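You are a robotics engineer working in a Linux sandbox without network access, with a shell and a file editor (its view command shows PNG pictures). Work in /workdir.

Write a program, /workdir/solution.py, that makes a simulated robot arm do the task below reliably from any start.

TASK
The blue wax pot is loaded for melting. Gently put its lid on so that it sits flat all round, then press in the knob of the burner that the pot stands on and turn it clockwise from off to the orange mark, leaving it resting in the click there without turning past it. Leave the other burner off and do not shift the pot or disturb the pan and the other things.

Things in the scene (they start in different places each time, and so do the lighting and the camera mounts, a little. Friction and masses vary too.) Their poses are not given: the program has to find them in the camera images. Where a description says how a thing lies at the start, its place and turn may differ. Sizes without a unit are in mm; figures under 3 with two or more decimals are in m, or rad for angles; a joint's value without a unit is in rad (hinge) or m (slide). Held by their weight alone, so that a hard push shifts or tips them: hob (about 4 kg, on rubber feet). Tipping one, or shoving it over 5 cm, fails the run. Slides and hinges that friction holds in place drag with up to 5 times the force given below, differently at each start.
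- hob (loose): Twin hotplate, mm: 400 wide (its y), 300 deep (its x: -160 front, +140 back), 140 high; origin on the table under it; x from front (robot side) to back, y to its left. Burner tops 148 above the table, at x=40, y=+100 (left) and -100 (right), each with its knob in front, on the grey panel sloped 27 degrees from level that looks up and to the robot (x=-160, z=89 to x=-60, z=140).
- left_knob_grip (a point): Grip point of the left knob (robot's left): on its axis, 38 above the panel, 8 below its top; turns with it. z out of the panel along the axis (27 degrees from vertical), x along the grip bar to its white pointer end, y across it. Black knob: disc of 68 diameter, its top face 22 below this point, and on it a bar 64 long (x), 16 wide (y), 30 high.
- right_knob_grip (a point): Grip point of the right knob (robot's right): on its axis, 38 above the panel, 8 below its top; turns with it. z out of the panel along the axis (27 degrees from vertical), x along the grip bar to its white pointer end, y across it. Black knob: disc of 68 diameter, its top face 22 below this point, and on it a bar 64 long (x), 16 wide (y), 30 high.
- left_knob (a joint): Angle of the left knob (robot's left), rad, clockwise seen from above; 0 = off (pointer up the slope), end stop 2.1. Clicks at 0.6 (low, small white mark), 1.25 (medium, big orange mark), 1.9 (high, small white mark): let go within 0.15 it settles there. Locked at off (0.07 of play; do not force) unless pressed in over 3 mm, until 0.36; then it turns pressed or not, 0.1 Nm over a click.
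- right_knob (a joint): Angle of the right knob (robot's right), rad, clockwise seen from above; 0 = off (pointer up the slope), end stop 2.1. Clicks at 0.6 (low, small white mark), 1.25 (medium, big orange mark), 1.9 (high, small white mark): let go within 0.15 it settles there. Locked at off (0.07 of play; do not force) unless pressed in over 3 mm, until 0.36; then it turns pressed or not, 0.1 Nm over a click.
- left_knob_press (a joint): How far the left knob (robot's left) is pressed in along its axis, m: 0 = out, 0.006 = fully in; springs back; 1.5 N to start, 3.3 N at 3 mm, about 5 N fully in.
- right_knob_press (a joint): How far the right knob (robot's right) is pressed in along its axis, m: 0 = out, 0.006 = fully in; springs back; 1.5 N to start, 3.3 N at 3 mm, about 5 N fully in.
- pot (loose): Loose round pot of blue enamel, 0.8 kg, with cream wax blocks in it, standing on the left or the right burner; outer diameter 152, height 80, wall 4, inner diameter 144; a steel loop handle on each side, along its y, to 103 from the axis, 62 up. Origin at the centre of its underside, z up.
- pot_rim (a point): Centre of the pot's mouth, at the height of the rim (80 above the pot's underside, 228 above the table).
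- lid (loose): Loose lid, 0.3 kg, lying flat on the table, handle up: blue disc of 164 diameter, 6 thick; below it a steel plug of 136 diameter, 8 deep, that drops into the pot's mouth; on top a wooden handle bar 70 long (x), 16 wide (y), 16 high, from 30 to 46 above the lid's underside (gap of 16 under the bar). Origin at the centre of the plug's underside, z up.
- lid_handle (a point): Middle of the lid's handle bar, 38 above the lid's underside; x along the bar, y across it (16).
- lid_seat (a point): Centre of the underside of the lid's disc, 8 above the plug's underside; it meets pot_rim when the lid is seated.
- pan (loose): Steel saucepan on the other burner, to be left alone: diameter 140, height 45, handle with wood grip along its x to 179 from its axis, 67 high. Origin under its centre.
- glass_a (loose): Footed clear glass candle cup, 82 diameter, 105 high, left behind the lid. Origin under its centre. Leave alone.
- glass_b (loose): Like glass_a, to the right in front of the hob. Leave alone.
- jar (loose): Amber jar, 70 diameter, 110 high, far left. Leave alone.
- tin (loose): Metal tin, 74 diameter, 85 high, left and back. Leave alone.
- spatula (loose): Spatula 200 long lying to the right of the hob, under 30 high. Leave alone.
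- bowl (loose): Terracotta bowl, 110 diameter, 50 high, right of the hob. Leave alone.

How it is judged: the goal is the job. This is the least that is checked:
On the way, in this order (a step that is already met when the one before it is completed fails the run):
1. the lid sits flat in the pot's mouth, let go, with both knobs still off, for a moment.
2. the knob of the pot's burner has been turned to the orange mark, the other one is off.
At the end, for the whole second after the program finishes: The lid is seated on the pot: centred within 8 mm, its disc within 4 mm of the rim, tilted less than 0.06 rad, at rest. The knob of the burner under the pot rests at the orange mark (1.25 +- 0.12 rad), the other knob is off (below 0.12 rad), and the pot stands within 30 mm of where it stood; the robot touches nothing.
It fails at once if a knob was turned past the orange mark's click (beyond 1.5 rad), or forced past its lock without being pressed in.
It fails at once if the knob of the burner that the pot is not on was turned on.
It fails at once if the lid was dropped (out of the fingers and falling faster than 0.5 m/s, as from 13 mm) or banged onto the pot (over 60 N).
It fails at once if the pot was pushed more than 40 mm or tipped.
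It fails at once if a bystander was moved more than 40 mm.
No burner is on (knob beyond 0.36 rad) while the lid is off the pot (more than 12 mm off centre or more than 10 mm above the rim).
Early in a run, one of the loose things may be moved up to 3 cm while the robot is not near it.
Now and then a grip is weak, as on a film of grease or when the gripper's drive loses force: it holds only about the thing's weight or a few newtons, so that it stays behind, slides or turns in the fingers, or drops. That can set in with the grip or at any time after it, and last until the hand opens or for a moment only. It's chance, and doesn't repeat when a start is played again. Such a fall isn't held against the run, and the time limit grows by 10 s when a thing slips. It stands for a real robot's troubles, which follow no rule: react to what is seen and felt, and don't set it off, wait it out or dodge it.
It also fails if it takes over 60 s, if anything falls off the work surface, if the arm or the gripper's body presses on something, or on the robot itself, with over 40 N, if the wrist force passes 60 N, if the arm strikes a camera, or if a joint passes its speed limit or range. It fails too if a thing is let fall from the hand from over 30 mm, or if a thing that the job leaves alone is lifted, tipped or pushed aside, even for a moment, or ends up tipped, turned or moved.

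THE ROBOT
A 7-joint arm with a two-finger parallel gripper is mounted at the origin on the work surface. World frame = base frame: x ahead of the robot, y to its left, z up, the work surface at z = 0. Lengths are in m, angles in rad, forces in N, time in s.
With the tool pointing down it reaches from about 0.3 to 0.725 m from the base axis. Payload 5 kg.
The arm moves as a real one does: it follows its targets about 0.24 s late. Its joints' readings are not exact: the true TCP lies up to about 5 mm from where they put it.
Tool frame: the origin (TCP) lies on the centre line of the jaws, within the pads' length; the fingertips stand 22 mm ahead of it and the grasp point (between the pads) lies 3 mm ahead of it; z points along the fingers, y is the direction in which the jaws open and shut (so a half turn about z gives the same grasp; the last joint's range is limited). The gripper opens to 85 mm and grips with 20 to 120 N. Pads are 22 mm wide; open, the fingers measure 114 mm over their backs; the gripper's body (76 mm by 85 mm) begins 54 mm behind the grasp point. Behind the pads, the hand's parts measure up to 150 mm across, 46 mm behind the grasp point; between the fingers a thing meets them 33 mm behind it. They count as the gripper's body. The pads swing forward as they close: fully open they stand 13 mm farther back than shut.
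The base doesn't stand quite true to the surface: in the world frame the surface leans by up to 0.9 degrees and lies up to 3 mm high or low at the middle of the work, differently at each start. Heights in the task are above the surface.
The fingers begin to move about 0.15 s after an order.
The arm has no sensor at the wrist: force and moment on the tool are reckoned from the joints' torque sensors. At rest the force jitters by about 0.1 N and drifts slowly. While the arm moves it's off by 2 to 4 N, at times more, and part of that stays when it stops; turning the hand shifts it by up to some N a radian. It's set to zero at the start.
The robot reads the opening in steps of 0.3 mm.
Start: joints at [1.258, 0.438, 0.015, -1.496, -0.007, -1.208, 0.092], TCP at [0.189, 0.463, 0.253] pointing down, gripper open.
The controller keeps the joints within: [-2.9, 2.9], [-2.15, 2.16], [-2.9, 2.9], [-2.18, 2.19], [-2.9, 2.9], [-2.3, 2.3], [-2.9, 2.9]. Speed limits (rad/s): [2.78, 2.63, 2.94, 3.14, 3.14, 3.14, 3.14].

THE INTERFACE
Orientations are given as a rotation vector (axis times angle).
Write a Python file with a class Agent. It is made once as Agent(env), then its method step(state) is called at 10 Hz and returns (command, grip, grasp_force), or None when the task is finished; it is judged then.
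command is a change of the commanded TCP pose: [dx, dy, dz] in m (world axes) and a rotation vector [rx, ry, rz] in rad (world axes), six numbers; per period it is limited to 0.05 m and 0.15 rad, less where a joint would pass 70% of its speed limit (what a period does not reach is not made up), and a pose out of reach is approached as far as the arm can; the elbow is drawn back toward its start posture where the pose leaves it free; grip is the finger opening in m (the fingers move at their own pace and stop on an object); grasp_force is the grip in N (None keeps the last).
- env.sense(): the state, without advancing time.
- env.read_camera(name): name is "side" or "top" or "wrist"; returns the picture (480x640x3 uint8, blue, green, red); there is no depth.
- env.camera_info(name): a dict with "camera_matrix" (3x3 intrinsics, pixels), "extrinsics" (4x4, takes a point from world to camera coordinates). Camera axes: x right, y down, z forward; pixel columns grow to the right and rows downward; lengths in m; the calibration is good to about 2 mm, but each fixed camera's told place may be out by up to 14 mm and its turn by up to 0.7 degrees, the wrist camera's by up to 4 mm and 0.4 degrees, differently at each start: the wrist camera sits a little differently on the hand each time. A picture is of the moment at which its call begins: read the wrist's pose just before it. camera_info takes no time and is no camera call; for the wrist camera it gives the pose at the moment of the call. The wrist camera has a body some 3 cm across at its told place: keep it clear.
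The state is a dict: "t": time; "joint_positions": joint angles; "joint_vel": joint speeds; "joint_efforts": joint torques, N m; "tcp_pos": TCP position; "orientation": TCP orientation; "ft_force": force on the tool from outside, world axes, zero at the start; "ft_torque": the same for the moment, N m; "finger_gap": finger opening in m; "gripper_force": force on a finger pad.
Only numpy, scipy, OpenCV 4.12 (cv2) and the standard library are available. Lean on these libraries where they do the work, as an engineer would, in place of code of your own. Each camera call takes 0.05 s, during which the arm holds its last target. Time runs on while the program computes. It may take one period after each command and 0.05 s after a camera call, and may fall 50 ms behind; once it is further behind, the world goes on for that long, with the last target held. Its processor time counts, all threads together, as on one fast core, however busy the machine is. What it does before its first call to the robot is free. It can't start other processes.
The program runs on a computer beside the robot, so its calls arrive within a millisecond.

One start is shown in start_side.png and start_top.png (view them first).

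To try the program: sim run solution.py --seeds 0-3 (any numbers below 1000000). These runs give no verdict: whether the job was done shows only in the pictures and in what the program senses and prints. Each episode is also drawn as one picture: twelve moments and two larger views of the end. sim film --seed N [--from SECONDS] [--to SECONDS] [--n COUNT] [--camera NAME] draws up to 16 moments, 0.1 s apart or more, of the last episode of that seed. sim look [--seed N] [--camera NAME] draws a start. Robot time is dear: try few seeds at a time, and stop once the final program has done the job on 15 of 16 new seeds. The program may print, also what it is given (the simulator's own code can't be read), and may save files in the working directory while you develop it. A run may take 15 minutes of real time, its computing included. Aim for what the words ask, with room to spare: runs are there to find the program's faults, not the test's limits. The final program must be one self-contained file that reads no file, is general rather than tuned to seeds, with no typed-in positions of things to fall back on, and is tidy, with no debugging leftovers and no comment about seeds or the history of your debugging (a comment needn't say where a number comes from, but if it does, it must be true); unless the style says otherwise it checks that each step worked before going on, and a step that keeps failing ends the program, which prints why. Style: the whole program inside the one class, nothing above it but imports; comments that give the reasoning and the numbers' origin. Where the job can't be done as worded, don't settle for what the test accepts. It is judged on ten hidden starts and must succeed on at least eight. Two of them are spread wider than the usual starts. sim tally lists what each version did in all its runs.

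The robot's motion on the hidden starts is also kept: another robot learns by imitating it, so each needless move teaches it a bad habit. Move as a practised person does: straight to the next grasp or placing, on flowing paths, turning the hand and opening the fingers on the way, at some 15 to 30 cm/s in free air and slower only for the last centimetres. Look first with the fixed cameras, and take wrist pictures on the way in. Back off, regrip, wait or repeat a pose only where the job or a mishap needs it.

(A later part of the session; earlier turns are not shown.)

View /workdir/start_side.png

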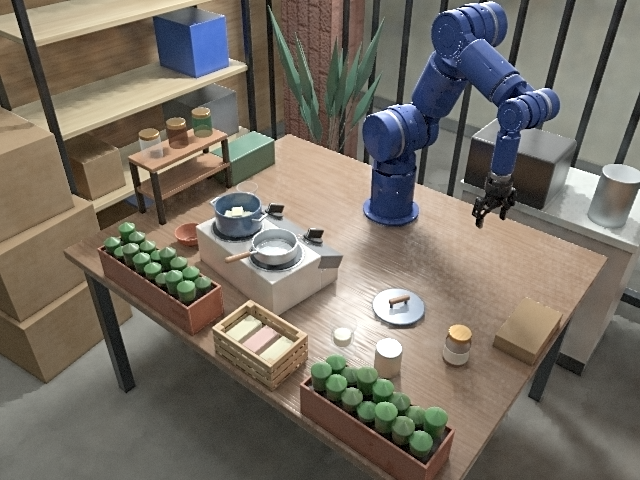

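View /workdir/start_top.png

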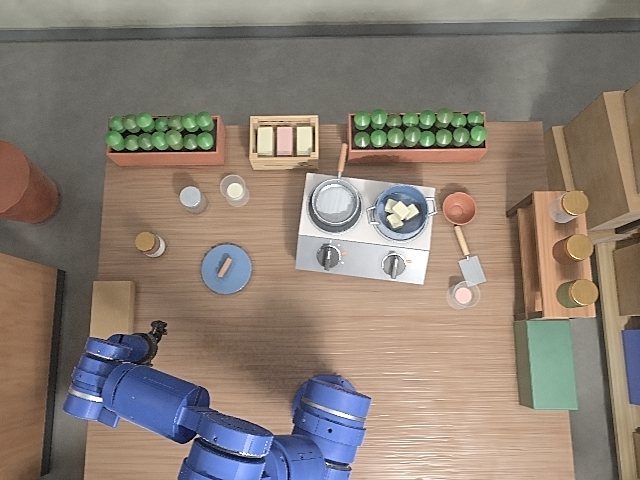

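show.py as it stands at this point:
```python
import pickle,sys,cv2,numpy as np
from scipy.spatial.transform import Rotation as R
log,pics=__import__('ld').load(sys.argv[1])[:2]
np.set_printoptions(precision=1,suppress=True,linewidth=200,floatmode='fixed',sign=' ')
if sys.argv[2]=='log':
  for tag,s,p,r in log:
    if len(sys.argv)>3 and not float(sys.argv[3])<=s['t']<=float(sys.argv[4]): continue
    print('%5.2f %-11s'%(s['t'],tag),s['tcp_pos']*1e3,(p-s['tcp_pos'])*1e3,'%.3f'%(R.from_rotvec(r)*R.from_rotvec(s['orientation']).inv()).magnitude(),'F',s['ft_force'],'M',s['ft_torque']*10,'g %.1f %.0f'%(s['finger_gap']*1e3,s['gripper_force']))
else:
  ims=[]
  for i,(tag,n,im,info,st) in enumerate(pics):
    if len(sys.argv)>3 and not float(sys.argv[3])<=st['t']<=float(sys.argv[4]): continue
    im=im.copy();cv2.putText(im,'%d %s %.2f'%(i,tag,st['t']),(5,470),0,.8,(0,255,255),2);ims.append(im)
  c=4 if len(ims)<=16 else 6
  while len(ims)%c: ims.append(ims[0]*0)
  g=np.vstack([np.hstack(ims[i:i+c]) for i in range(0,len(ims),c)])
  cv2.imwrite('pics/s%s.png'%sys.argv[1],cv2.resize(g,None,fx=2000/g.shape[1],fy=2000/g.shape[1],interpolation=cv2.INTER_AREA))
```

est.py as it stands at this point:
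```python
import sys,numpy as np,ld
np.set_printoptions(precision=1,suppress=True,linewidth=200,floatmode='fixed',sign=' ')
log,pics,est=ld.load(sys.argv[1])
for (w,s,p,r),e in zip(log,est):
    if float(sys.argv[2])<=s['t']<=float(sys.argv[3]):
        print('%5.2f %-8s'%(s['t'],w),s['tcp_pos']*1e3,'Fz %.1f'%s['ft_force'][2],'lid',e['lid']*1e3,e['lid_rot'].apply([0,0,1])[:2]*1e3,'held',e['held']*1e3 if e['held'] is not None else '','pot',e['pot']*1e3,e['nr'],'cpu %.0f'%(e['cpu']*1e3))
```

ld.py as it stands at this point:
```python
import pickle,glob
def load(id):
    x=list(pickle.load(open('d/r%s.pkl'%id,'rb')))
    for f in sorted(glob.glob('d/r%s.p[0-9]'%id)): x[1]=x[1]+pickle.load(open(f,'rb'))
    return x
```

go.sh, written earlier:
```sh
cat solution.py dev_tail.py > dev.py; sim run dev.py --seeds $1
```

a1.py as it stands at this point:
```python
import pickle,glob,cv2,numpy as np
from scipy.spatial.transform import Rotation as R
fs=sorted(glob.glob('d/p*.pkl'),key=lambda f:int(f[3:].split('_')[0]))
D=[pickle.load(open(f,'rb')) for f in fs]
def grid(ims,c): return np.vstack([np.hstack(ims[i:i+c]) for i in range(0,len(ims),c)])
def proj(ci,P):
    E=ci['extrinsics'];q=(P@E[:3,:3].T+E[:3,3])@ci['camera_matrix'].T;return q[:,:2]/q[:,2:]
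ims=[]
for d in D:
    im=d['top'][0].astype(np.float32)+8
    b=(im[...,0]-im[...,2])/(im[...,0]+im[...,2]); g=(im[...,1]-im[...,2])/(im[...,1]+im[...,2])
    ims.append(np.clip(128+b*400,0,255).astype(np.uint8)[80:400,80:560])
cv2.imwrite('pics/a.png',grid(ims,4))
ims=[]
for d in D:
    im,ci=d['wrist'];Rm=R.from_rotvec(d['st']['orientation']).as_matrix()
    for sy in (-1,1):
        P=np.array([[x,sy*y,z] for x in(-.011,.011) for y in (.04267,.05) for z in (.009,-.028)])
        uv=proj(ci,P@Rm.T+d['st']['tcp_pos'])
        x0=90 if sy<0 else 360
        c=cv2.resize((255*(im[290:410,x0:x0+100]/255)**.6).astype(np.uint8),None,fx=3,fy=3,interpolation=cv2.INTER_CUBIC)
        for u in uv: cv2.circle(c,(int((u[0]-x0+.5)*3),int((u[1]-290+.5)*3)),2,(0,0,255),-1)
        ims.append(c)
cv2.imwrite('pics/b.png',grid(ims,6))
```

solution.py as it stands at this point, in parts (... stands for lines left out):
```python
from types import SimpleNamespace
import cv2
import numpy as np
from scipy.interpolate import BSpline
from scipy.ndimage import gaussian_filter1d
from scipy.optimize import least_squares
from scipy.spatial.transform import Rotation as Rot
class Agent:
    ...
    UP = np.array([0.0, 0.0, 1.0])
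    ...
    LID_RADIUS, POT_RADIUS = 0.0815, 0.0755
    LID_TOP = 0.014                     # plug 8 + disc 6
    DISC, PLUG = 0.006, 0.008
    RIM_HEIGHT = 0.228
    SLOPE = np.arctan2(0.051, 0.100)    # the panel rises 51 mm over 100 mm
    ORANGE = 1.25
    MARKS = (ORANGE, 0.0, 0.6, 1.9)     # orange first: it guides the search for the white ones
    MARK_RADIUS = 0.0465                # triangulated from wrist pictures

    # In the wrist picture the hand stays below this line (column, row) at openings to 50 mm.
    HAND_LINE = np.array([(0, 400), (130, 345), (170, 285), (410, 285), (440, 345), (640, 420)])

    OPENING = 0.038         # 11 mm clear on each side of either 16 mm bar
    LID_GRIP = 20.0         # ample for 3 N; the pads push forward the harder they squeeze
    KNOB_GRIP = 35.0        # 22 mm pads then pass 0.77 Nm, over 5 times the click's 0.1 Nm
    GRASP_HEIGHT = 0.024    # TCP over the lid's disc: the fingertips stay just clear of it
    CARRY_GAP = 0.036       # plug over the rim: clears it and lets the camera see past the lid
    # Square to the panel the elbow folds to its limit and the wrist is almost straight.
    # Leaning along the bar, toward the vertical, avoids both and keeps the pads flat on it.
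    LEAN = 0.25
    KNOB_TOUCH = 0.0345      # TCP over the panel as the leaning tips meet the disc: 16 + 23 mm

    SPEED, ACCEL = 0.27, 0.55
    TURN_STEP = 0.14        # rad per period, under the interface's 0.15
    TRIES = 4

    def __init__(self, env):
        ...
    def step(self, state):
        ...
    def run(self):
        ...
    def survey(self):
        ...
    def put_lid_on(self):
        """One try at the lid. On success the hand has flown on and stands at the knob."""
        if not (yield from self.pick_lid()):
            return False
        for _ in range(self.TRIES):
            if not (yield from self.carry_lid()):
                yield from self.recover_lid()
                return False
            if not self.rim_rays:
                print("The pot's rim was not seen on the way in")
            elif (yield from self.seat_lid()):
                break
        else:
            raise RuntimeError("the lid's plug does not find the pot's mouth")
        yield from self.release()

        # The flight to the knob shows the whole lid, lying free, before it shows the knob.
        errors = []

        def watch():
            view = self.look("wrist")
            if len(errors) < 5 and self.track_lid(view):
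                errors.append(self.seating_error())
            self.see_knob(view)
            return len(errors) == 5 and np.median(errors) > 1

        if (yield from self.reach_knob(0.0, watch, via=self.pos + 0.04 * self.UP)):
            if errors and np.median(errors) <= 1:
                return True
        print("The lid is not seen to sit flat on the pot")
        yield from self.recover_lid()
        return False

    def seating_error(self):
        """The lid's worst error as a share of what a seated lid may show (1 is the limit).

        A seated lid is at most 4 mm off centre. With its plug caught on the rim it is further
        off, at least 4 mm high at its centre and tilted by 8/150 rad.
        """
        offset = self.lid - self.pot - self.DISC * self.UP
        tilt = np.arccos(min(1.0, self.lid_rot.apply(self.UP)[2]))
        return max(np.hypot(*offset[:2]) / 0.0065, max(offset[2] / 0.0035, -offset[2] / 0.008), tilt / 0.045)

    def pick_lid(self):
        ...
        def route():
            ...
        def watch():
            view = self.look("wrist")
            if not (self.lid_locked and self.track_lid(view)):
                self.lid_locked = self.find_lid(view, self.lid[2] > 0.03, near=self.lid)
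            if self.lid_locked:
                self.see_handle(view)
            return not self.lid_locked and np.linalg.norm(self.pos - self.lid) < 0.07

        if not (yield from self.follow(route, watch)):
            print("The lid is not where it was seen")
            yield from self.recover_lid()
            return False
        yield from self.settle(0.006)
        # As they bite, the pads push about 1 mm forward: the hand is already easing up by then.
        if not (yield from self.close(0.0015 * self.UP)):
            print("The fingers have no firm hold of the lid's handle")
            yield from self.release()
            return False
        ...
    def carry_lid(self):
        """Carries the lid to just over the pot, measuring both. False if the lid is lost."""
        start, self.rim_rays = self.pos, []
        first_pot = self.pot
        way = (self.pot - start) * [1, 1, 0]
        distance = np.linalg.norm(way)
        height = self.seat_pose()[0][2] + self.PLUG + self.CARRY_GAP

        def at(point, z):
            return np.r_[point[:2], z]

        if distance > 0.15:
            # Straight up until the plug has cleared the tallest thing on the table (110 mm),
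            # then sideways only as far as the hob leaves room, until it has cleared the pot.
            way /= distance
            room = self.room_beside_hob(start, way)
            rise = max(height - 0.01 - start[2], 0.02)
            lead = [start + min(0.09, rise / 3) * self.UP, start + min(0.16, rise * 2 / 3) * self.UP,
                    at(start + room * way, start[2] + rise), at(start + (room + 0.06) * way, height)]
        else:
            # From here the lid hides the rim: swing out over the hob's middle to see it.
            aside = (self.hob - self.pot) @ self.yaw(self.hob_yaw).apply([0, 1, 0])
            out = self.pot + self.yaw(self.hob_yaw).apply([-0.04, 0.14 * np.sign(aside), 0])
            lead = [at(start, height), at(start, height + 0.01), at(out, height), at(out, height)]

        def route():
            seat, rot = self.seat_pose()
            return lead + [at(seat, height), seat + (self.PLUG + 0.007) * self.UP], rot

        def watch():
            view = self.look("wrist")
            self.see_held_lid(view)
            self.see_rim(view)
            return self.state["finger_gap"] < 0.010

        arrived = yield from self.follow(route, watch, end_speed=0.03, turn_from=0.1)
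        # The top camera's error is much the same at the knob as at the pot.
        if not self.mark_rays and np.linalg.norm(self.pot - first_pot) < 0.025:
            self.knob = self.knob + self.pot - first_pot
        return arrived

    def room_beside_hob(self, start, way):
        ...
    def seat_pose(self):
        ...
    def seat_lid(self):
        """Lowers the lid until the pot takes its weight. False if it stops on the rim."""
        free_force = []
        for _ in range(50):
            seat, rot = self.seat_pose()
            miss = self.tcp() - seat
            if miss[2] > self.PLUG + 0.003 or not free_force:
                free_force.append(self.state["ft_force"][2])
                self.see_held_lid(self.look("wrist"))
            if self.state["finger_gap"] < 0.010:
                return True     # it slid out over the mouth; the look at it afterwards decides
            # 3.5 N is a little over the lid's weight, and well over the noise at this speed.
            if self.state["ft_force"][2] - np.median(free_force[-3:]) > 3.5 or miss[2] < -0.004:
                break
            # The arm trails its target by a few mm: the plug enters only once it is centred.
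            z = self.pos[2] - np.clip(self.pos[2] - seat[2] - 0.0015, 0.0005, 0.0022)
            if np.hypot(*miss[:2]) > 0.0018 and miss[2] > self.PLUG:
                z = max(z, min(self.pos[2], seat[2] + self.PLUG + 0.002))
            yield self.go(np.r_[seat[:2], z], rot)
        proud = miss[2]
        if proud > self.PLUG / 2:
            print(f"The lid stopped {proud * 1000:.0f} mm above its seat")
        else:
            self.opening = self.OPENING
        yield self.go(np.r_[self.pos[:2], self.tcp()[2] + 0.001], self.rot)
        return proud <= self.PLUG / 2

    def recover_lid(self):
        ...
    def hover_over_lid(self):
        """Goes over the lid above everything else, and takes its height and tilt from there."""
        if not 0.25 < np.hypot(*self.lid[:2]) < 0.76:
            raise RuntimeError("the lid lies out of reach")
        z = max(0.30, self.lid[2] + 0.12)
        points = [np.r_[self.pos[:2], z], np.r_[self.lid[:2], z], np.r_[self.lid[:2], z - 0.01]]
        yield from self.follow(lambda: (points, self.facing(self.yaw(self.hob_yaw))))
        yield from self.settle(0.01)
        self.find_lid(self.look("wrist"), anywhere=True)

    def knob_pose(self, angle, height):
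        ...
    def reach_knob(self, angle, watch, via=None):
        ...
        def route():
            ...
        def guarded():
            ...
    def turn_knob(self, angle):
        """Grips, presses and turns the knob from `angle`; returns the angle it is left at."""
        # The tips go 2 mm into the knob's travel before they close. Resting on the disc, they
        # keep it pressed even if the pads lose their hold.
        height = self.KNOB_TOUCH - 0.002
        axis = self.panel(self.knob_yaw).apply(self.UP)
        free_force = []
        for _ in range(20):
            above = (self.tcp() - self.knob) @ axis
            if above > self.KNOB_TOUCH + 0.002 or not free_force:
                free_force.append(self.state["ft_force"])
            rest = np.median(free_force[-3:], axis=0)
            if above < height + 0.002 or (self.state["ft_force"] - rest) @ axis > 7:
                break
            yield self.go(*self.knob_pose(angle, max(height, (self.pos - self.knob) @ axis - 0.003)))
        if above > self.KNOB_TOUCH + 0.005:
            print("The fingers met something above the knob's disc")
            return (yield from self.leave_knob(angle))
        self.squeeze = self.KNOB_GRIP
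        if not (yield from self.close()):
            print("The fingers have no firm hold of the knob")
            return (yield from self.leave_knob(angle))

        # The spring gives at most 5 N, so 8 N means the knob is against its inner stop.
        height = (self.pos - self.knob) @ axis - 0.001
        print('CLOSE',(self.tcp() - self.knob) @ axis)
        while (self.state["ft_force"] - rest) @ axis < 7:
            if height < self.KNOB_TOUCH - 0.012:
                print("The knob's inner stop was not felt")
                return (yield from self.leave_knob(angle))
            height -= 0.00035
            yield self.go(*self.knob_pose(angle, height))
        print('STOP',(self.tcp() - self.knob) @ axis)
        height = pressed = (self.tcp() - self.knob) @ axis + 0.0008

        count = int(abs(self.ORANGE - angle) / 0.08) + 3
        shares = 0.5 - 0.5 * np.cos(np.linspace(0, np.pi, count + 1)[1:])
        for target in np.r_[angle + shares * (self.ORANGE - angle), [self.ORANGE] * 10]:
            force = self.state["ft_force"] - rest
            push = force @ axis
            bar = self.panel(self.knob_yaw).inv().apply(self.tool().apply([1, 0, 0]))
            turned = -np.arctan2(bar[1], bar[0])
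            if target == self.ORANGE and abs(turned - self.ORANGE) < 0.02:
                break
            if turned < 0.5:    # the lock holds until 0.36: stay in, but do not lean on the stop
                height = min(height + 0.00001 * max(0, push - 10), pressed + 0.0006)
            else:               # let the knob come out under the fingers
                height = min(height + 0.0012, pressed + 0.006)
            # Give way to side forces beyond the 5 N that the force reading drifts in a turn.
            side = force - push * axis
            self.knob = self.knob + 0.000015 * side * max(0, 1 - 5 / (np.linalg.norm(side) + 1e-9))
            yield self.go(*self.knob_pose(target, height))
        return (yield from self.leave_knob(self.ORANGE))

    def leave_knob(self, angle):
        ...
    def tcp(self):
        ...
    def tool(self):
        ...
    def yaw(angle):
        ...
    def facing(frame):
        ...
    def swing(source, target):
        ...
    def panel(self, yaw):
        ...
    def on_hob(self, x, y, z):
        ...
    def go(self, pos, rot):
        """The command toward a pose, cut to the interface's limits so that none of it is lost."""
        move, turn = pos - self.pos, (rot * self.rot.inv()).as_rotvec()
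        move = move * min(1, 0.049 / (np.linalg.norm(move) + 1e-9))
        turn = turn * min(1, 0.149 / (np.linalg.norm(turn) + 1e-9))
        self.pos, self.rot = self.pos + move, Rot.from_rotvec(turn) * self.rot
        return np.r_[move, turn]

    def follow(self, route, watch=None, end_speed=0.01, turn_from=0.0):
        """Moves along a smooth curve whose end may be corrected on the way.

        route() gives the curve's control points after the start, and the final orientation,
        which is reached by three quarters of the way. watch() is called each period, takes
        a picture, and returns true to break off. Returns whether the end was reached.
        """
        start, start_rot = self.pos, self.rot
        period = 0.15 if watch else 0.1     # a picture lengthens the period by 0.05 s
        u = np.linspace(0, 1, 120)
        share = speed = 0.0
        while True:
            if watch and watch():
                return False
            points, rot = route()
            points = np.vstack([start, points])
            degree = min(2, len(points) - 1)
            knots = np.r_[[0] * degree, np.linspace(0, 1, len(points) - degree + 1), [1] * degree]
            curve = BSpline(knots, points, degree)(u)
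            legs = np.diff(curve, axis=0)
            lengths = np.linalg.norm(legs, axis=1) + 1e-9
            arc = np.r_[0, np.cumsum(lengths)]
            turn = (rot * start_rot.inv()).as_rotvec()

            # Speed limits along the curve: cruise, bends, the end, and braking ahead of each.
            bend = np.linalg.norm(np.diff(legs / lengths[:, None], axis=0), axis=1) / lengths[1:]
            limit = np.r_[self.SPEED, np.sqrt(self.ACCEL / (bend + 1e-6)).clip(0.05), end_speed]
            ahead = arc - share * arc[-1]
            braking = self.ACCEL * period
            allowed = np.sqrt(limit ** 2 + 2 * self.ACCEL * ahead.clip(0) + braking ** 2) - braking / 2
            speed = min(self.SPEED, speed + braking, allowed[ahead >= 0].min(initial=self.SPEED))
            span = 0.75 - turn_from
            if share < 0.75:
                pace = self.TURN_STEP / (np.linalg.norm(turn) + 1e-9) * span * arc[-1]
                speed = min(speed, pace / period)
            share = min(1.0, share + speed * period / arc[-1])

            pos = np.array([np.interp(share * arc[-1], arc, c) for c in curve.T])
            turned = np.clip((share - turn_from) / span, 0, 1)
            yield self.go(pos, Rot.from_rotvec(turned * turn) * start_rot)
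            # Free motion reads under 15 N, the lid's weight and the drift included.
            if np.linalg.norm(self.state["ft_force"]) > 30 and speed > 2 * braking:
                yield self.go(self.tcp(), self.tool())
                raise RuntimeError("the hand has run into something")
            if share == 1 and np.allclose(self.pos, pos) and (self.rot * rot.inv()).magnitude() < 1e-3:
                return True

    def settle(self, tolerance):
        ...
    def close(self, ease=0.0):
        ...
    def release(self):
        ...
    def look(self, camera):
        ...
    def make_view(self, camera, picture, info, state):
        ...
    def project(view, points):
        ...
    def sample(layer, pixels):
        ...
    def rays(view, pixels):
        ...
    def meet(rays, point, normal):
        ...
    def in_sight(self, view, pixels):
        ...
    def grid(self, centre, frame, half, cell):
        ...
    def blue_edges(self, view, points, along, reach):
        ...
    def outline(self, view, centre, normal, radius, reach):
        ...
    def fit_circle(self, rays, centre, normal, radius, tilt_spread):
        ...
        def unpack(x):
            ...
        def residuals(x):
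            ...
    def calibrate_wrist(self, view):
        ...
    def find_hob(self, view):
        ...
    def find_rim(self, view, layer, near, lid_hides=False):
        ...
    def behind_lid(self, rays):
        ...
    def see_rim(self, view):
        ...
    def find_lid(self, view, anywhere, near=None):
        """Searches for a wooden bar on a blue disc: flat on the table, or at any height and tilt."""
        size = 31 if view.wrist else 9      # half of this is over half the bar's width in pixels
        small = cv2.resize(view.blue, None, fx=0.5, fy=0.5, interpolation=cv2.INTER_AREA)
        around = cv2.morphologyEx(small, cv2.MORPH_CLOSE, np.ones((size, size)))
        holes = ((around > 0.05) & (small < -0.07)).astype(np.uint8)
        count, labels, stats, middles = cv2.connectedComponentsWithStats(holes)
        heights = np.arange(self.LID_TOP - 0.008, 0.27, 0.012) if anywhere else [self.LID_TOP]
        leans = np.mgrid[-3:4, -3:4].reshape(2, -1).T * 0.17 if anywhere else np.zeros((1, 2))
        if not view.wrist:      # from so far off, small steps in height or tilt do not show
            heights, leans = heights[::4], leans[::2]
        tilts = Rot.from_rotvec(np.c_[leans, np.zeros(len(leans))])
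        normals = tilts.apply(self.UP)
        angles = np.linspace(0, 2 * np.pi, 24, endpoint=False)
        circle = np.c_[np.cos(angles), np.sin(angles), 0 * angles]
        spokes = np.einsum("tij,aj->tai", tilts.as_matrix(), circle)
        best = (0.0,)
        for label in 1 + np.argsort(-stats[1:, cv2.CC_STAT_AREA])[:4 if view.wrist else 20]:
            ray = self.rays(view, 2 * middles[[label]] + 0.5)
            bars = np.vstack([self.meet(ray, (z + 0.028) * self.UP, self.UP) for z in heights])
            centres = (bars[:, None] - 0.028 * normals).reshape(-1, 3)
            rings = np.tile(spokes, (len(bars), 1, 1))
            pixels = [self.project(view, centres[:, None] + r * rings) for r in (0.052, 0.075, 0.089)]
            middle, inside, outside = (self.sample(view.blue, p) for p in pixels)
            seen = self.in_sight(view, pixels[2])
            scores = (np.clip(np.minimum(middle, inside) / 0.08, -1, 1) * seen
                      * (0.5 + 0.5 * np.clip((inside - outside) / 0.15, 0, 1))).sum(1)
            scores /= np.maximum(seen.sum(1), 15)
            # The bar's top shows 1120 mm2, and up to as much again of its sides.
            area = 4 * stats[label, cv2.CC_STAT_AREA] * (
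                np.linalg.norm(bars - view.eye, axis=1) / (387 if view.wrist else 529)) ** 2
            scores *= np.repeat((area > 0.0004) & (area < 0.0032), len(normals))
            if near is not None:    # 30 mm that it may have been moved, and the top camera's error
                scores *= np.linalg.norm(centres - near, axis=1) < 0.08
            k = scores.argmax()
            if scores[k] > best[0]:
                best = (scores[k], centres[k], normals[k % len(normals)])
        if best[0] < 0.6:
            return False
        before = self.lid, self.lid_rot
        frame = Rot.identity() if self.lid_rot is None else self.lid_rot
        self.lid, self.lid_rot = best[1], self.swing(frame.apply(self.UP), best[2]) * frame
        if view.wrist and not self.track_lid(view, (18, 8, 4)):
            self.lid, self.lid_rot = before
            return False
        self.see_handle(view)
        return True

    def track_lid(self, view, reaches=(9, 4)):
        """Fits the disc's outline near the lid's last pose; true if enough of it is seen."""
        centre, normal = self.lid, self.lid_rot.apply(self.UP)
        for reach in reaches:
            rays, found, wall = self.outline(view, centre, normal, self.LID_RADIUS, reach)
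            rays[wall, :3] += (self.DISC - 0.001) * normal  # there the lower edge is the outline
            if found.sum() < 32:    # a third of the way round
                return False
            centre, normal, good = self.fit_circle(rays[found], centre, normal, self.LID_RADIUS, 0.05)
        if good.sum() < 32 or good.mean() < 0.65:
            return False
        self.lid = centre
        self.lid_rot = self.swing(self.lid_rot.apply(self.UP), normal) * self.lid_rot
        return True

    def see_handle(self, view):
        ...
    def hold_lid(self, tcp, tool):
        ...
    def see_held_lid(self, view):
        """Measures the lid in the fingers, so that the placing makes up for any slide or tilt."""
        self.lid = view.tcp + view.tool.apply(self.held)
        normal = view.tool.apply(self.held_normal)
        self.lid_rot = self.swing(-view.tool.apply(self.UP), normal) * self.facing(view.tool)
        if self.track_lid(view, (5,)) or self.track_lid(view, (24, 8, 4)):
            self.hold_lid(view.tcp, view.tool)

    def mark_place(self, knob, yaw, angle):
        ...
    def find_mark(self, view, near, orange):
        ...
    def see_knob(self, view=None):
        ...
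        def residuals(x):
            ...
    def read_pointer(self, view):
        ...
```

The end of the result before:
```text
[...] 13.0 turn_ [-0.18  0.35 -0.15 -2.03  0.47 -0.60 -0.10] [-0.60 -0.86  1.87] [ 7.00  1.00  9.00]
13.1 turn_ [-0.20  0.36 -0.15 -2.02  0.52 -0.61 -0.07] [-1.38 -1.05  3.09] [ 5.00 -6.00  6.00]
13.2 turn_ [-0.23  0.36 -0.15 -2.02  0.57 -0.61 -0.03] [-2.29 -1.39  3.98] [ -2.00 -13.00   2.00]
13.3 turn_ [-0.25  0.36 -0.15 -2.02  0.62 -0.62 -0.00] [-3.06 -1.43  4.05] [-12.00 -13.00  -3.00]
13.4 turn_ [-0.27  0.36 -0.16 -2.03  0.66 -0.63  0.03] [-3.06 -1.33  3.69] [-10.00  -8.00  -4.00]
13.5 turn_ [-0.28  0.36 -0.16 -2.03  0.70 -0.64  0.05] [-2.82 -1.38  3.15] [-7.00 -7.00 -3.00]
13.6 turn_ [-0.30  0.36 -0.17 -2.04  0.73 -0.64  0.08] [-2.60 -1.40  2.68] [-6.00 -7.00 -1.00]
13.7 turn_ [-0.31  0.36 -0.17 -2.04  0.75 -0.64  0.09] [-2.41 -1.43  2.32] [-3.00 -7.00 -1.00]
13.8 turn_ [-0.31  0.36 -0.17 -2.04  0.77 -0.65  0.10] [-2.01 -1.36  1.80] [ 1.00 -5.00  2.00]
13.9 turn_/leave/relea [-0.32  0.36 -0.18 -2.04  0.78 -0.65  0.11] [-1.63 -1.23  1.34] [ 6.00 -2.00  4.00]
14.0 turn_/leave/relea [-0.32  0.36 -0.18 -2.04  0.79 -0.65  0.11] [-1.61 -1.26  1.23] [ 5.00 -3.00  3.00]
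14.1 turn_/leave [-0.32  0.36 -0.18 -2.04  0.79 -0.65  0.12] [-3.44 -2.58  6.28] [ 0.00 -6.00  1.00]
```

```bash
cd /workdir; python3 show.py 20694 log 7.2 8.5; python3 show.py 20694 log 17.3 19; python3 est.py 20694 17.7 21; python3 - <<'E'
import ld,cv2,numpy as np
log,pics,est=ld.load('20694')
ims=[]
for t in (6.65,7.7,7.85,8.0,8.15,8.3,17.75,17.9,18.35):
    p=min(pics,key=lambda p:abs(p[4]['t']-t));im=p[2].copy();cv2.putText(im,'%.2f'%p[4]['t'],(5,470),0,.8,(0,255,255),2);ims.append(im)
cv2.imwrite('pics/a.png',np.vstack([np.hstack(ims[i:i+3]) for i in(0,3,6)]))
E
```

View /workdir/pics/a.png

```text
 7.20 seat_       [623.2 -28.7 257.3] [-0.0 -0.3 -2.5] 0.001 F [-1.4 -1.4 -1.0] M [-0.5 -0.1 -0.8] g 15.6 23
 7.30 seat_       [623.2 -28.8 256.0] [-0.0 -0.3 -1.7] 0.000 F [-1.5 -1.4 -1.0] M [-0.5 -0.2 -0.9] g 15.6 23
 7.40 seat_       [623.2 -28.8 254.9] [-0.0 -0.3 -1.1] 0.001 F [-1.6 -0.8 -1.0] M [-0.6 -0.2 -1.0] g 15.6 23
 7.50 seat_       [623.3 -28.9 254.0] [-0.1 -0.1  1.0] 0.001 F [-2.7 -1.6  8.7] M [ 4.6  1.4 -0.8] g 15.6 23
 7.60 relea       [623.4 -29.0 253.7] [-0.2 -0.1  1.3] 0.002 F [-8.4  1.3 30.3] M [11.9 10.7 -0.4] g 15.6 28
 7.70 reach       [623.4 -29.6 253.7] [-2.9  0.9 13.3] 0.012 F [-2.5 -4.7 11.6] M [-5.1  0.4 -1.2] g 21.7 5
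 7.85 reach       [623.1 -29.4 252.7] [-13.1   2.2  25.4] 0.028 F [-1.3 -3.4  2.5] M [-4.1 -1.6 -1.3] g 37.8 1
 8.00 reach       [622.3 -28.4 258.5] [-31.2   3.9  27.0] 0.038 F [-0.6 -2.1 -0.8] M [ 1.3 -0.8 -0.4] g 38.1 0
 8.15 reach       [615.8 -28.3 270.2] [-56.5   8.3  19.1] 0.056 F [-0.7 -1.6  0.1] M [ 0.7 -0.5 -0.6] g 38.1 0
 8.30 reach       [603.1 -26.4 280.0] [-83.9  12.1   8.2] 0.074 F [-0.7 -0.9 -0.6] M [ 1.0 -0.5 -0.6] g 38.1 0
 8.45 reach       [579.9 -23.2 285.7] [-100.4   14.6   -3.0] 0.088 F [ 2.1 -1.9 -0.7] M [ 1.2  0.9  1.7] g 38.1 0
17.35 seat_       [624.5 -23.4 255.8] [-0.3 -0.7 -2.2] 0.001 F [-0.8 -0.4 -2.3] M [ 0.2 -0.2 -0.6] g 15.6 24
17.45 seat_       [624.5 -23.3 255.4] [-0.3 -0.7 -2.3] 0.002 F [-0.6 -0.9 -0.8] M [ 0.8  0.2 -0.5] g 15.6 24
17.55 seat_       [624.6 -23.3 255.0] [-0.4 -0.7  1.0] 0.002 F [-0.8 -1.1  1.4] M [ 2.0  1.0 -0.3] g 15.6 24
17.65 relea       [624.5 -23.8 254.7] [-0.3 -0.3  1.3] 0.002 F [-0.1  0.7  3.5] M [ 7.0  1.1 -0.8] g 15.6 25
17.75 reach       [624.4 -23.9 254.7] [-3.0  0.3 13.3] 0.009 F [-0.6 -0.2 -0.3] M [ 0.8 -0.3 -0.3] g 21.7 0
17.90 reach       [624.4 -24.7 254.7] [-13.4   2.5  24.5] 0.023 F [-1.0 -0.3 -0.6] M [ 0.5 -0.4 -0.6] g 38.1 0
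18.05 reach       [624.1 -24.8 256.4] [-32.0   5.3  30.3] 0.039 F [-0.3 -0.8 -1.7] M [ 1.2 -0.6 -0.3] g 38.1 0
18.20 reach       [616.6 -26.2 268.5] [-56.5  11.3  22.1] 0.060 F [ 1.0 -0.3  0.3] M [-0.3 -0.2  0.3] g 38.1 0
18.35 recov       [601.4 -25.0 280.7] [-41.3  10.0  15.4] 0.045 F [ 0.4 -0.1  0.8] M [-0.4  0.2  0.0] g 38.1 0
18.50 recov       [578.2 -21.1 286.9] [-18.1   6.1  13.7] 0.026 F [-1.2  0.4 -0.5] M [ 0.4  0.5 -0.4] g 38.1 0
18.60 recov/settl [565.5 -20.2 293.3] [-5.4  5.3  7.3] 0.017 F [-1.9 -0.2 -1.4] M [ 1.2  0.6 -0.7] g 38.1 0
18.70 recov/hover [562.7 -18.5 299.0] [-2.5  3.5  7.1] 0.008 F [-1.1 -1.7 -0.4] M [ 1.4  0.2 -0.2] g 38.1 0
18.85 recov/hover [562.0 -15.6 299.6] [-0.8  0.6 17.4] 0.015 F [-0.9 -1.1 -0.8] M [ 1.0  0.3 -0.3] g 38.1 0
18.95 recov/hover [561.7 -15.0 299.5] [ 3.9 -0.6 33.4] 0.031 F [-0.0 -0.7 -0.9] M [ 0.9 -0.6 -0.4] g 38.1 0
17.75 reach    [624.4 -23.9 254.7] Fz -0.3 lid [624.8 -25.3 234.7] [  66.8 -117.0] held [ 0.4 -0.2 24.9] pot [624.7 -23.9 226.7] [26, 33, 39] cpu 34
17.90 reach    [624.4 -24.7 254.7] Fz -0.6 lid [625.1 -24.7 232.7] [ 77.5 -81.2] held [ 0.4 -0.2 24.9] pot [624.7 -23.9 226.7] [26, 33, 39] cpu 34
18.05 reach    [624.1 -24.8 256.4] Fz -1.7 lid [625.2 -24.8 232.8] [ 81.9 -84.6] held [ 0.4 -0.2 24.9] pot [624.7 -23.9 226.7] [26, 33, 39] cpu 26
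18.20 reach    [616.6 -26.2 268.5] Fz 0.3 lid [624.2 -23.5 229.9] [-4.7 -7.3] held [ 0.4 -0.2 24.9] pot [624.7 -23.9 226.7] [26, 33, 39] cpu 36
18.35 recov    [601.4 -25.0 280.7] Fz 0.8 lid [624.3 -23.4 229.7] [ 6.3 -6.6] held [ 0.4 -0.2 24.9] pot [624.7 -23.9 226.7] [26, 33, 39] cpu 28
18.50 recov    [578.2 -21.1 286.9] Fz -0.5 lid [624.3 -23.4 229.7] [ 6.3 -6.6] held [ 0.4 -0.2 24.9] pot [624.7 -23.9 226.7] [26, 33, 39] cpu 1
18.60 recov/settl [565.5 -20.2 293.3] Fz -1.4 lid [624.3 -23.4 229.7] [ 6.3 -6.6] held [ 0.4 -0.2 24.9] pot [624.7 -23.9 226.7] [26, 33, 39] cpu 0
18.70 recov/hover [562.7 -18.5 299.0] Fz -0.4 lid [624.3 -22.8 229.6] [  8.8  14.6] held [ 0.4 -0.2 24.9] pot [624.7 -23.9 226.7] [26, 33, 39] cpu 66
18.85 recov/hover [562.0 -15.6 299.6] Fz -0.8 lid [624.3 -22.8 229.6] [  8.8  14.6] held [ 0.4 -0.2 24.9] pot [624.7 -23.9 226.7] [26, 33, 39] cpu 1
18.95 recov/hover [561.7 -15.0 299.5] Fz -0.9 lid [624.3 -22.8 229.6] [  8.8  14.6] held [ 0.4 -0.2 24.9] pot [624.7 -23.9 226.7] [26, 33, 39] cpu 1
19.05 recov/hover [558.4 -15.6 304.1] Fz -2.7 lid [624.3 -22.8 229.6] [  8.8  14.6] held [ 0.4 -0.2 24.9] pot [624.7 -23.9 226.7] [26, 33, 39] cpu 0
19.15 recov/hover [560.4 -16.0 318.4] Fz -1.8 lid [624.3 -22.8 229.6] [  8.8  14.6] held [ 0.4 -0.2 24.9] pot [624.7 -23.9 226.7] [26, 33, 39] cpu 0
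19.25 recov/hover [565.5 -14.7 334.0] Fz -0.5 lid [624.3 -22.8 229.6] [  8.8  14.6] held [ 0.4 -0.2 24.9] pot [624.7 -23.9 226.7] [26, 33, 39] cpu 0
19.35 recov/hover [572.8 -14.6 344.3] Fz -0.5 lid [624.3 -22.8 229.6] [  8.8  14.6] held [ 0.4 -0.2 24.9] pot [624.7 -23.9 226.7] [26, 33, 39] cpu 0
19.45 recov/hover [581.3 -15.5 349.9] Fz -1.4 lid [624.3 -22.8 229.6] [  8.8  14.6] held [ 0.4 -0.2 24.9] pot [624.7 -23.9 226.7] [26, 33, 39] cpu 0
19.55 recov/hover [592.6 -17.1 353.1] Fz -1.0 lid [624.3 -22.8 229.6] [  8.8  14.6] held [ 0.4 -0.2 24.9] pot [624.7 -23.9 226.7] [26, 33, 39] cpu 2
19.65 recov/hover/settl [606.0 -18.1 352.5] Fz 0.3 lid [624.3 -22.8 229.6] [  8.8  14.6] held [ 0.4 -0.2 24.9] pot [624.7 -23.9 226.7] [26, 33, 39] cpu 0
19.75 recov/hover/settl [615.8 -18.6 348.0] Fz -0.2 lid [624.3 -22.8 229.6] [  8.8  14.6] held [ 0.4 -0.2 24.9] pot [624.7 -23.9 226.7] [26, 33, 39] cpu 0
19.85 pick_    [619.8 -20.0 343.9] Fz -0.3 lid [624.4 -23.7 229.6] [ 1.5 -7.8] held [ 0.4 -0.2 24.9] pot [624.7 -23.9 226.7] [26, 33, 39] cpu 117
20.05 pick_    [623.2 -21.7 342.5] Fz -1.0 lid [624.4 -23.6 229.6] [ 2.5 -9.4] held [ 0.4 -0.2 24.9] pot [624.7 -23.9 226.7] [26, 33, 39] cpu 25
20.20 pick_    [623.7 -22.9 339.8] Fz -0.4 lid [624.5 -23.7 229.6] [ -2.7 -10.8] held [ 0.4 -0.2 24.9] pot [624.7 -23.9 226.7] [26, 33, 39] cpu 21
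20.35 pick_    [625.9 -21.7 324.0] Fz -0.5 lid [624.5 -23.5 229.0] [-1.5 -6.2] held [ 0.4 -0.2 24.9] pot [624.7 -23.9 226.7] [26, 33, 39] cpu 20
20.50 pick_    [625.6 -21.7 298.8] Fz 0.1 lid [624.6 -23.5 229.0] [-1.8 -3.3] held [ 0.4 -0.2 24.9] pot [624.7 -23.9 226.7] [26, 33, 39] cpu 25
20.65 pick_/settl [624.5 -24.7 274.5] Fz -0.7 lid [624.6 -23.5 229.0] [-1.8 -3.3] held [ 0.4 -0.2 24.9] pot [624.7 -23.9 226.7] [26, 33, 39] cpu 0
20.75 pick_/settl [624.0 -25.9 263.8] Fz -0.6 lid [624.6 -23.5 229.0] [-1.8 -3.3] held [ 0.4 -0.2 24.9] pot [624.7 -23.9 226.7] [26, 33, 39] cpu 0
20.85 pick_/close [624.5 -25.7 258.4] Fz -0.3 lid [624.6 -23.5 229.0] [-1.8 -3.3] held [ 0.4 -0.2 24.9] pot [624.7 -23.9 226.7] [26, 33, 39] cpu 0
20.95 pick_/close [624.8 -24.7 256.2] Fz -0.2 lid [624.6 -23.5 229.0] [-1.8 -3.3] held [ 0.4 -0.2 24.9] pot [624.7 -23.9 226.7] [26, 33, 39] cpu 0
```

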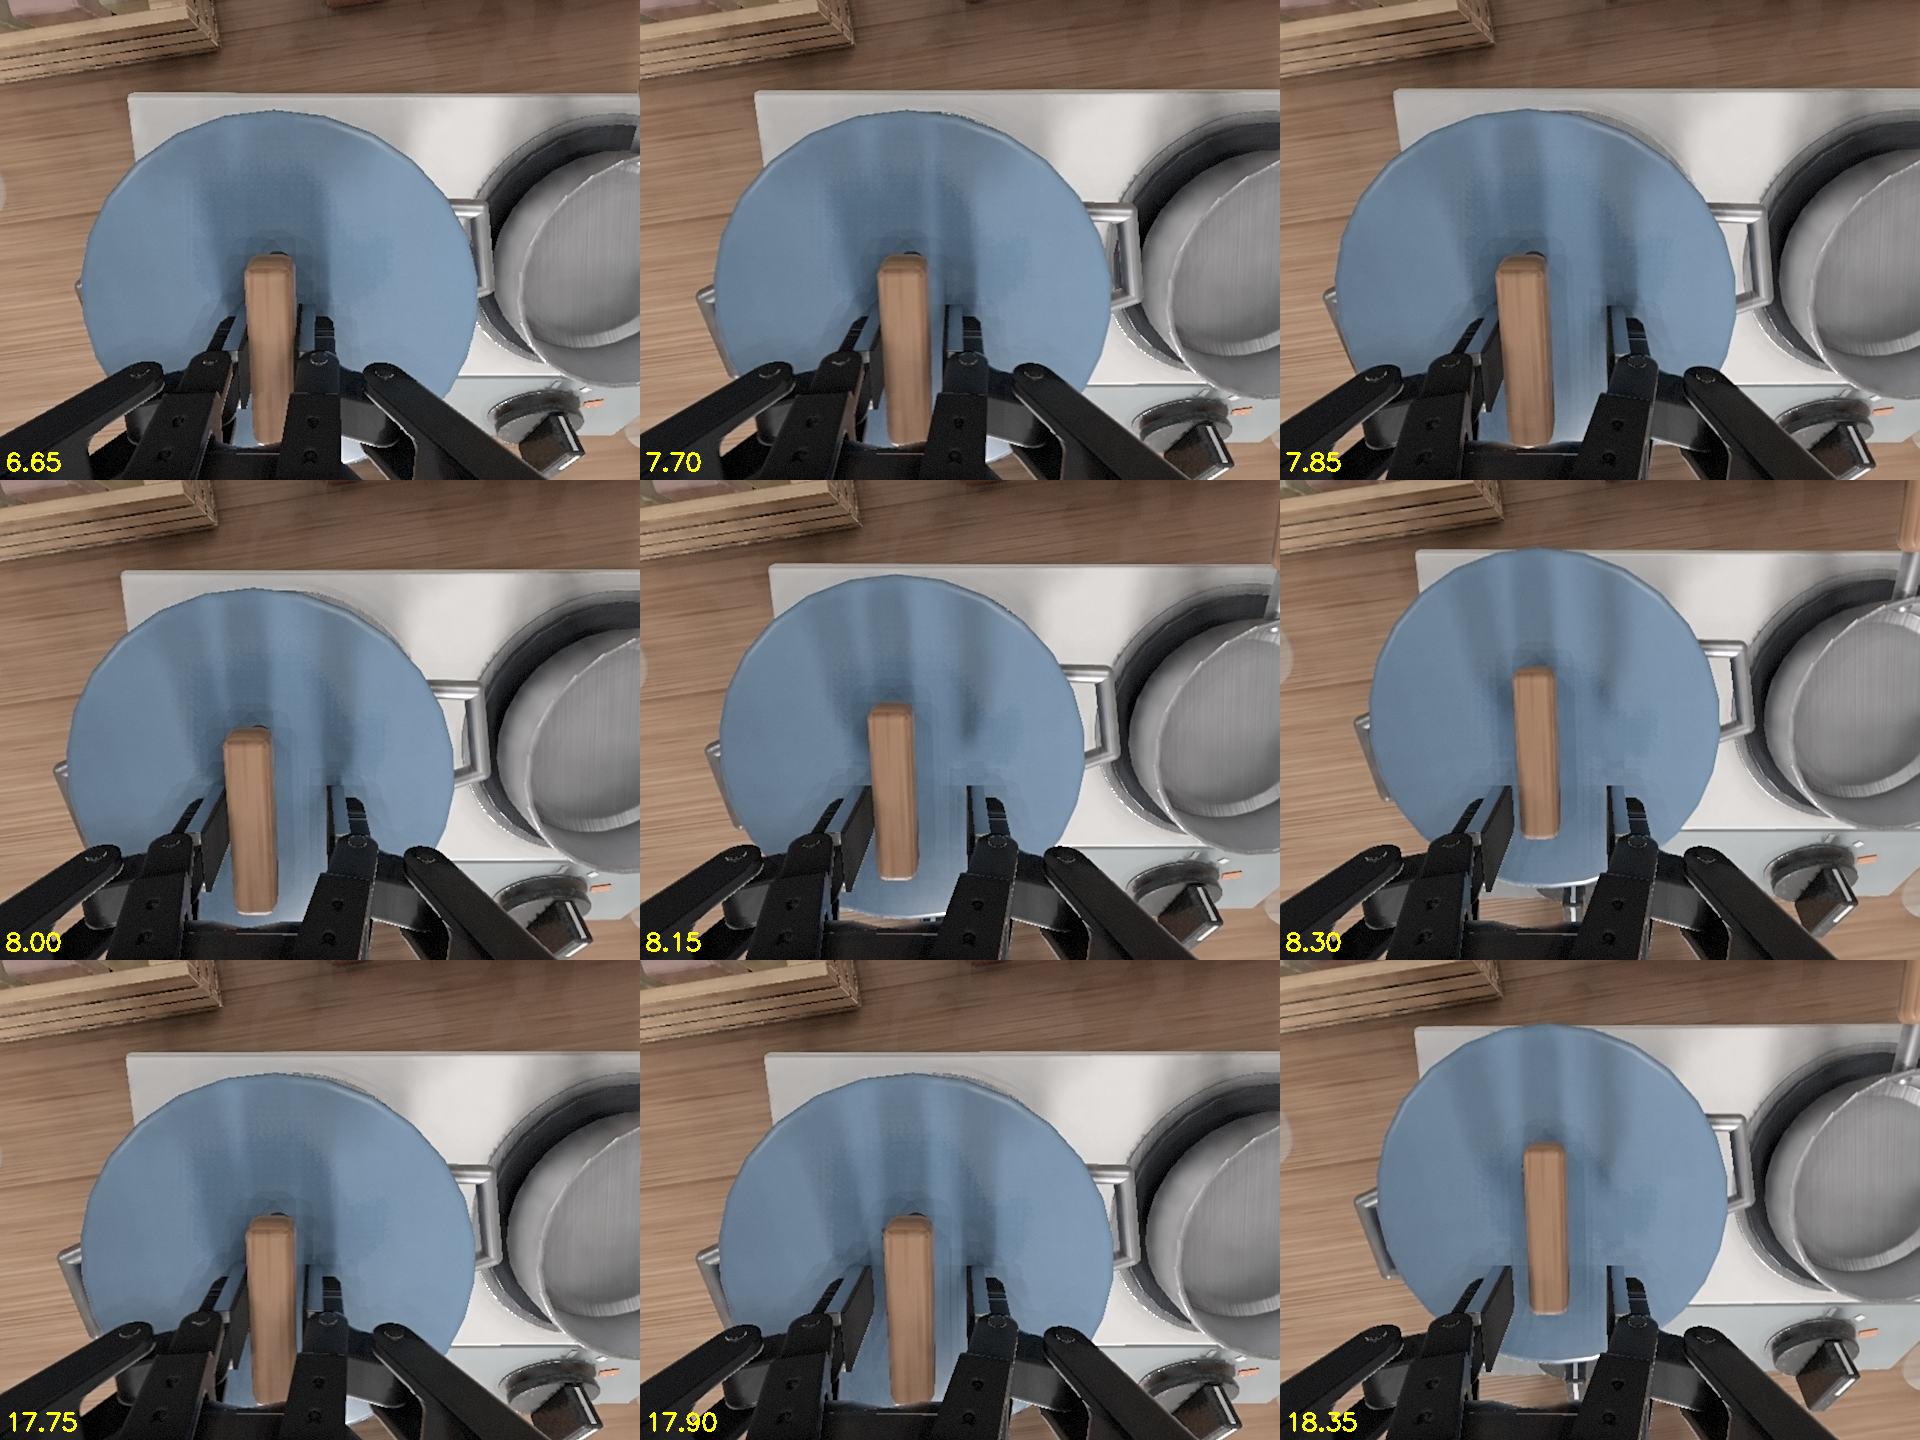

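```bash
cd /workdir; python3 - <<'E'
s=open('solution.py').read()
def rep(a,b):
    global s
    assert s.count(a)==1,a
    s=s.replace(a,b)
rep("GRASP_HEIGHT = 0.024    # TCP over the lid's disc: the fingertips stay just clear of it","GRASP_HEIGHT = 0.029    # TCP over the lid's disc: the tips must not drag on it as they open")
rep("KNOB_TOUCH = 0.0345      # TCP over the panel as the leaning tips meet the disc: 16 + 23 mm","KNOB_TOUCH = 0.0358     # TCP over the marks as the tips meet the disc, as found by touch")
rep("KNOB_GRIP = 35.0        # 22 mm pads then pass 0.77 Nm,","KNOB_GRIP = 30.0        # 22 mm pads then pass 0.66 Nm,")
rep("max(offset[2] / 0.0035, -offset[2] / 0.008)","offset[2] / 0.0035, -offset[2] / 0.006")
rep("""        yield from self.release()

        # The flight""","""        self.see_held_lid(self.look("wrist"))
        yield from self.release()

        # The flight""")
rep("> 0.0018 and miss[2] > self.PLUG","> 0.0022 and miss[2] > self.PLUG")
rep("z = max(0.30, self.lid[2] + 0.12)","z = max(0.33, self.lid[2] + 0.12)")
rep("end_speed=0.03, turn_from=0.1)","end_speed=0.03, brake=0.17, turn_from=0.1)")
rep("end_speed=0.01, turn_from=0.0):","end_speed=0.01, brake=ACCEL, turn_from=0.0):")
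rep("""            braking = self.ACCEL * period
            allowed = np.sqrt(limit ** 2 + 2 * self.ACCEL * ahead.clip(0) + braking ** 2) - braking / 2
            speed = min(self.SPEED, speed + braking, allowed[ahead >= 0].min(initial=self.SPEED))
""","""            loss = brake * period
            allowed = np.sqrt(limit ** 2 + 2 * brake * ahead.clip(0) + loss ** 2) - loss / 2
            speed = min(speed + self.ACCEL * period, allowed[ahead >= 0].min(initial=self.SPEED))
""")
rep("> 30 and speed > 2 * braking:","> 30 and np.linalg.norm(self.tcp() - start) > 0.01:")
rep("def track_lid(self, view, reaches=(9, 4)):","def track_lid(self, view, reaches=(14, 7, 3)):")
rep("self.track_lid(view, (18, 8, 4))","self.track_lid(view, (20, 12, 7, 3))")
rep("self.track_lid(view, (5,)) or self.track_lid(view, (24, 8, 4))","self.track_lid(view, (7, 3)) or self.track_lid(view, (26, 14, 7, 3))")
rep("good.mean() < 0.65","good.mean() < 0.75")
a=s.index("        # The spring gives at most 5 N");b=s.index("        return (yield from self.leave_knob(self.ORANGE))")
s=s[:a]+'''        # The spring gives at most 5 N, so 7 N means the inner stop. That is hard (40 N a mm)
        # and the arm answers 0.2 s late, so the last of the travel goes at 3.5 mm/s.
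        height = (self.pos - self.knob) @ axis - 0.0012
        while (self.state["ft_force"] - rest) @ axis < 7:
            if height < self.KNOB_TOUCH - 0.012:
                print("The knob's inner stop was not felt")
                return (yield from self.leave_knob(angle))
            height -= 0.00035
            yield self.go(*self.knob_pose(angle, height))
        print('STOP',(self.tcp() - self.knob) @ axis)
        # Turn 1.3 mm off the stop: 1.7 mm deeper than the lock needs, with room to wander.
        height = pressed = (self.tcp() - self.knob) @ axis + 0.0013

        target, pace = angle, 0.0
        for _ in range(50):
            force = self.state["ft_force"] - rest
            push = force @ axis
            bar = self.panel(self.knob_yaw).inv().apply(self.tool().apply([1, 0, 0]))
            turned = -np.arctan2(bar[1], bar[0])
            if target == self.ORANGE and abs(turned - self.ORANGE) < 0.03:
                break
            locked = turned < 0.42      # the lock can catch until 0.36
            if locked:
                height = min(height + 0.00001 * max(0, push - 10), pressed + 0.0005)
            else:                       # let the knob come out under the fingers
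                height = min(height + 0.0012, pressed + 0.005)
            # Give way to side forces beyond the 5 N that the force reading drifts in a turn.
            side = force - push * axis
            self.knob = self.knob + 0.000015 * side * max(0, 1 - 5 / (np.linalg.norm(side) + 1e-9))
            # The arm strays less from the axis when slow, which matters most near the stop.
            left = self.ORANGE - target
            pace = min(pace + 0.012, 0.06 if locked else 0.09, 0.02 + 0.3 * abs(left))
            target = self.ORANGE if abs(left) < pace else target + pace * np.sign(left)
            yield self.go(*self.knob_pose(target, height))
'''+s[b:]
open('solution.py','w').write(s)
E
sh go.sh 2,3,4,7
```

```text
seed 2: ran (17.45 s)
  peaks (forces smoothed over 0.04 s; joint_speed as a share of its limit): {'wrist_N': 34.82, 'joint_speed': 0.37}
  printed:
    STOP 0.028440141640208735
    Done: lid seated, knob seen at 1.25 rad
    id 20694 t 16.1 seat [[0.0, 0.4, 5.2, 7.1], [-0.3, 0.4, 5.2, 7.8], [-0.4, 0.5, 5.0, 8.5]] rim [57, 54, 45, 35]
    F {'seat_': 23, 'relea': 38, 'turn_': 35}
seed 3: ran (17.7 s)
  peaks (forces smoothed over 0.04 s; joint_speed as a share of its limit): {'wrist_N': 41.82, 'joint_speed': 0.34}
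  printed:
    STOP 0.030372455370919642
    Done: lid seated, knob seen at 1.26 rad
    id 19803 t 16.4 seat [[0.5, 0.4, 5.4, 9.1], [0.2, 0.4, 5.3, 14.0], [0.2, 0.6, 5.3, 8.0]] rim [34, 52, 49, 42]
    F {'turn_': 38}
seed 4: ran (17.75 s)
  peaks (forces smoothed over 0.04 s; joint_speed as a share of its limit): {'wrist_N': 37.46, 'joint_speed': 0.35}
  printed:
    STOP 0.028467286149219163
    Done: lid seated, knob seen at 1.24 rad
    id 21078 t 16.4 seat [[-0.1, 0.2, 5.4, 10.7], [-0.2, 0.4, 5.4, 12.1], [-0.1, 0.7, 5.5, 22.7]] rim [59, 54, 45, 34]
    F {'carry': 32, 'turn_': 25}
seed 7: ran (17.27 s, 0.07 s of it while the program computed)
  peaks (forces smoothed over 0.04 s; joint_speed as a share of its limit): {'wrist_N': 34.27, 'joint_speed': 0.32}
  printed:
    STOP 0.030290230843668775
    Done: lid seated, knob seen at 1.23 rad
    id 17594 t 15.8 seat [[0.2, 0.5, 4.2, 17.6], [0.1, 0.5, 4.1, 17.5], [0.2, 0.6, 3.9, 21.7]] rim [33, 44, 43, 35]
    F {'carry': 35, 'turn_': 27}
seed 2 drawn, picture: /workdir/pics/film_26_2.png
seed 3 drawn, picture: /workdir/pics/film_26_3.png
seed 4 drawn, picture: /workdir/pics/film_26_4.png
seed 7 drawn, picture: /workdir/pics/film_26_7.png
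4 run
```

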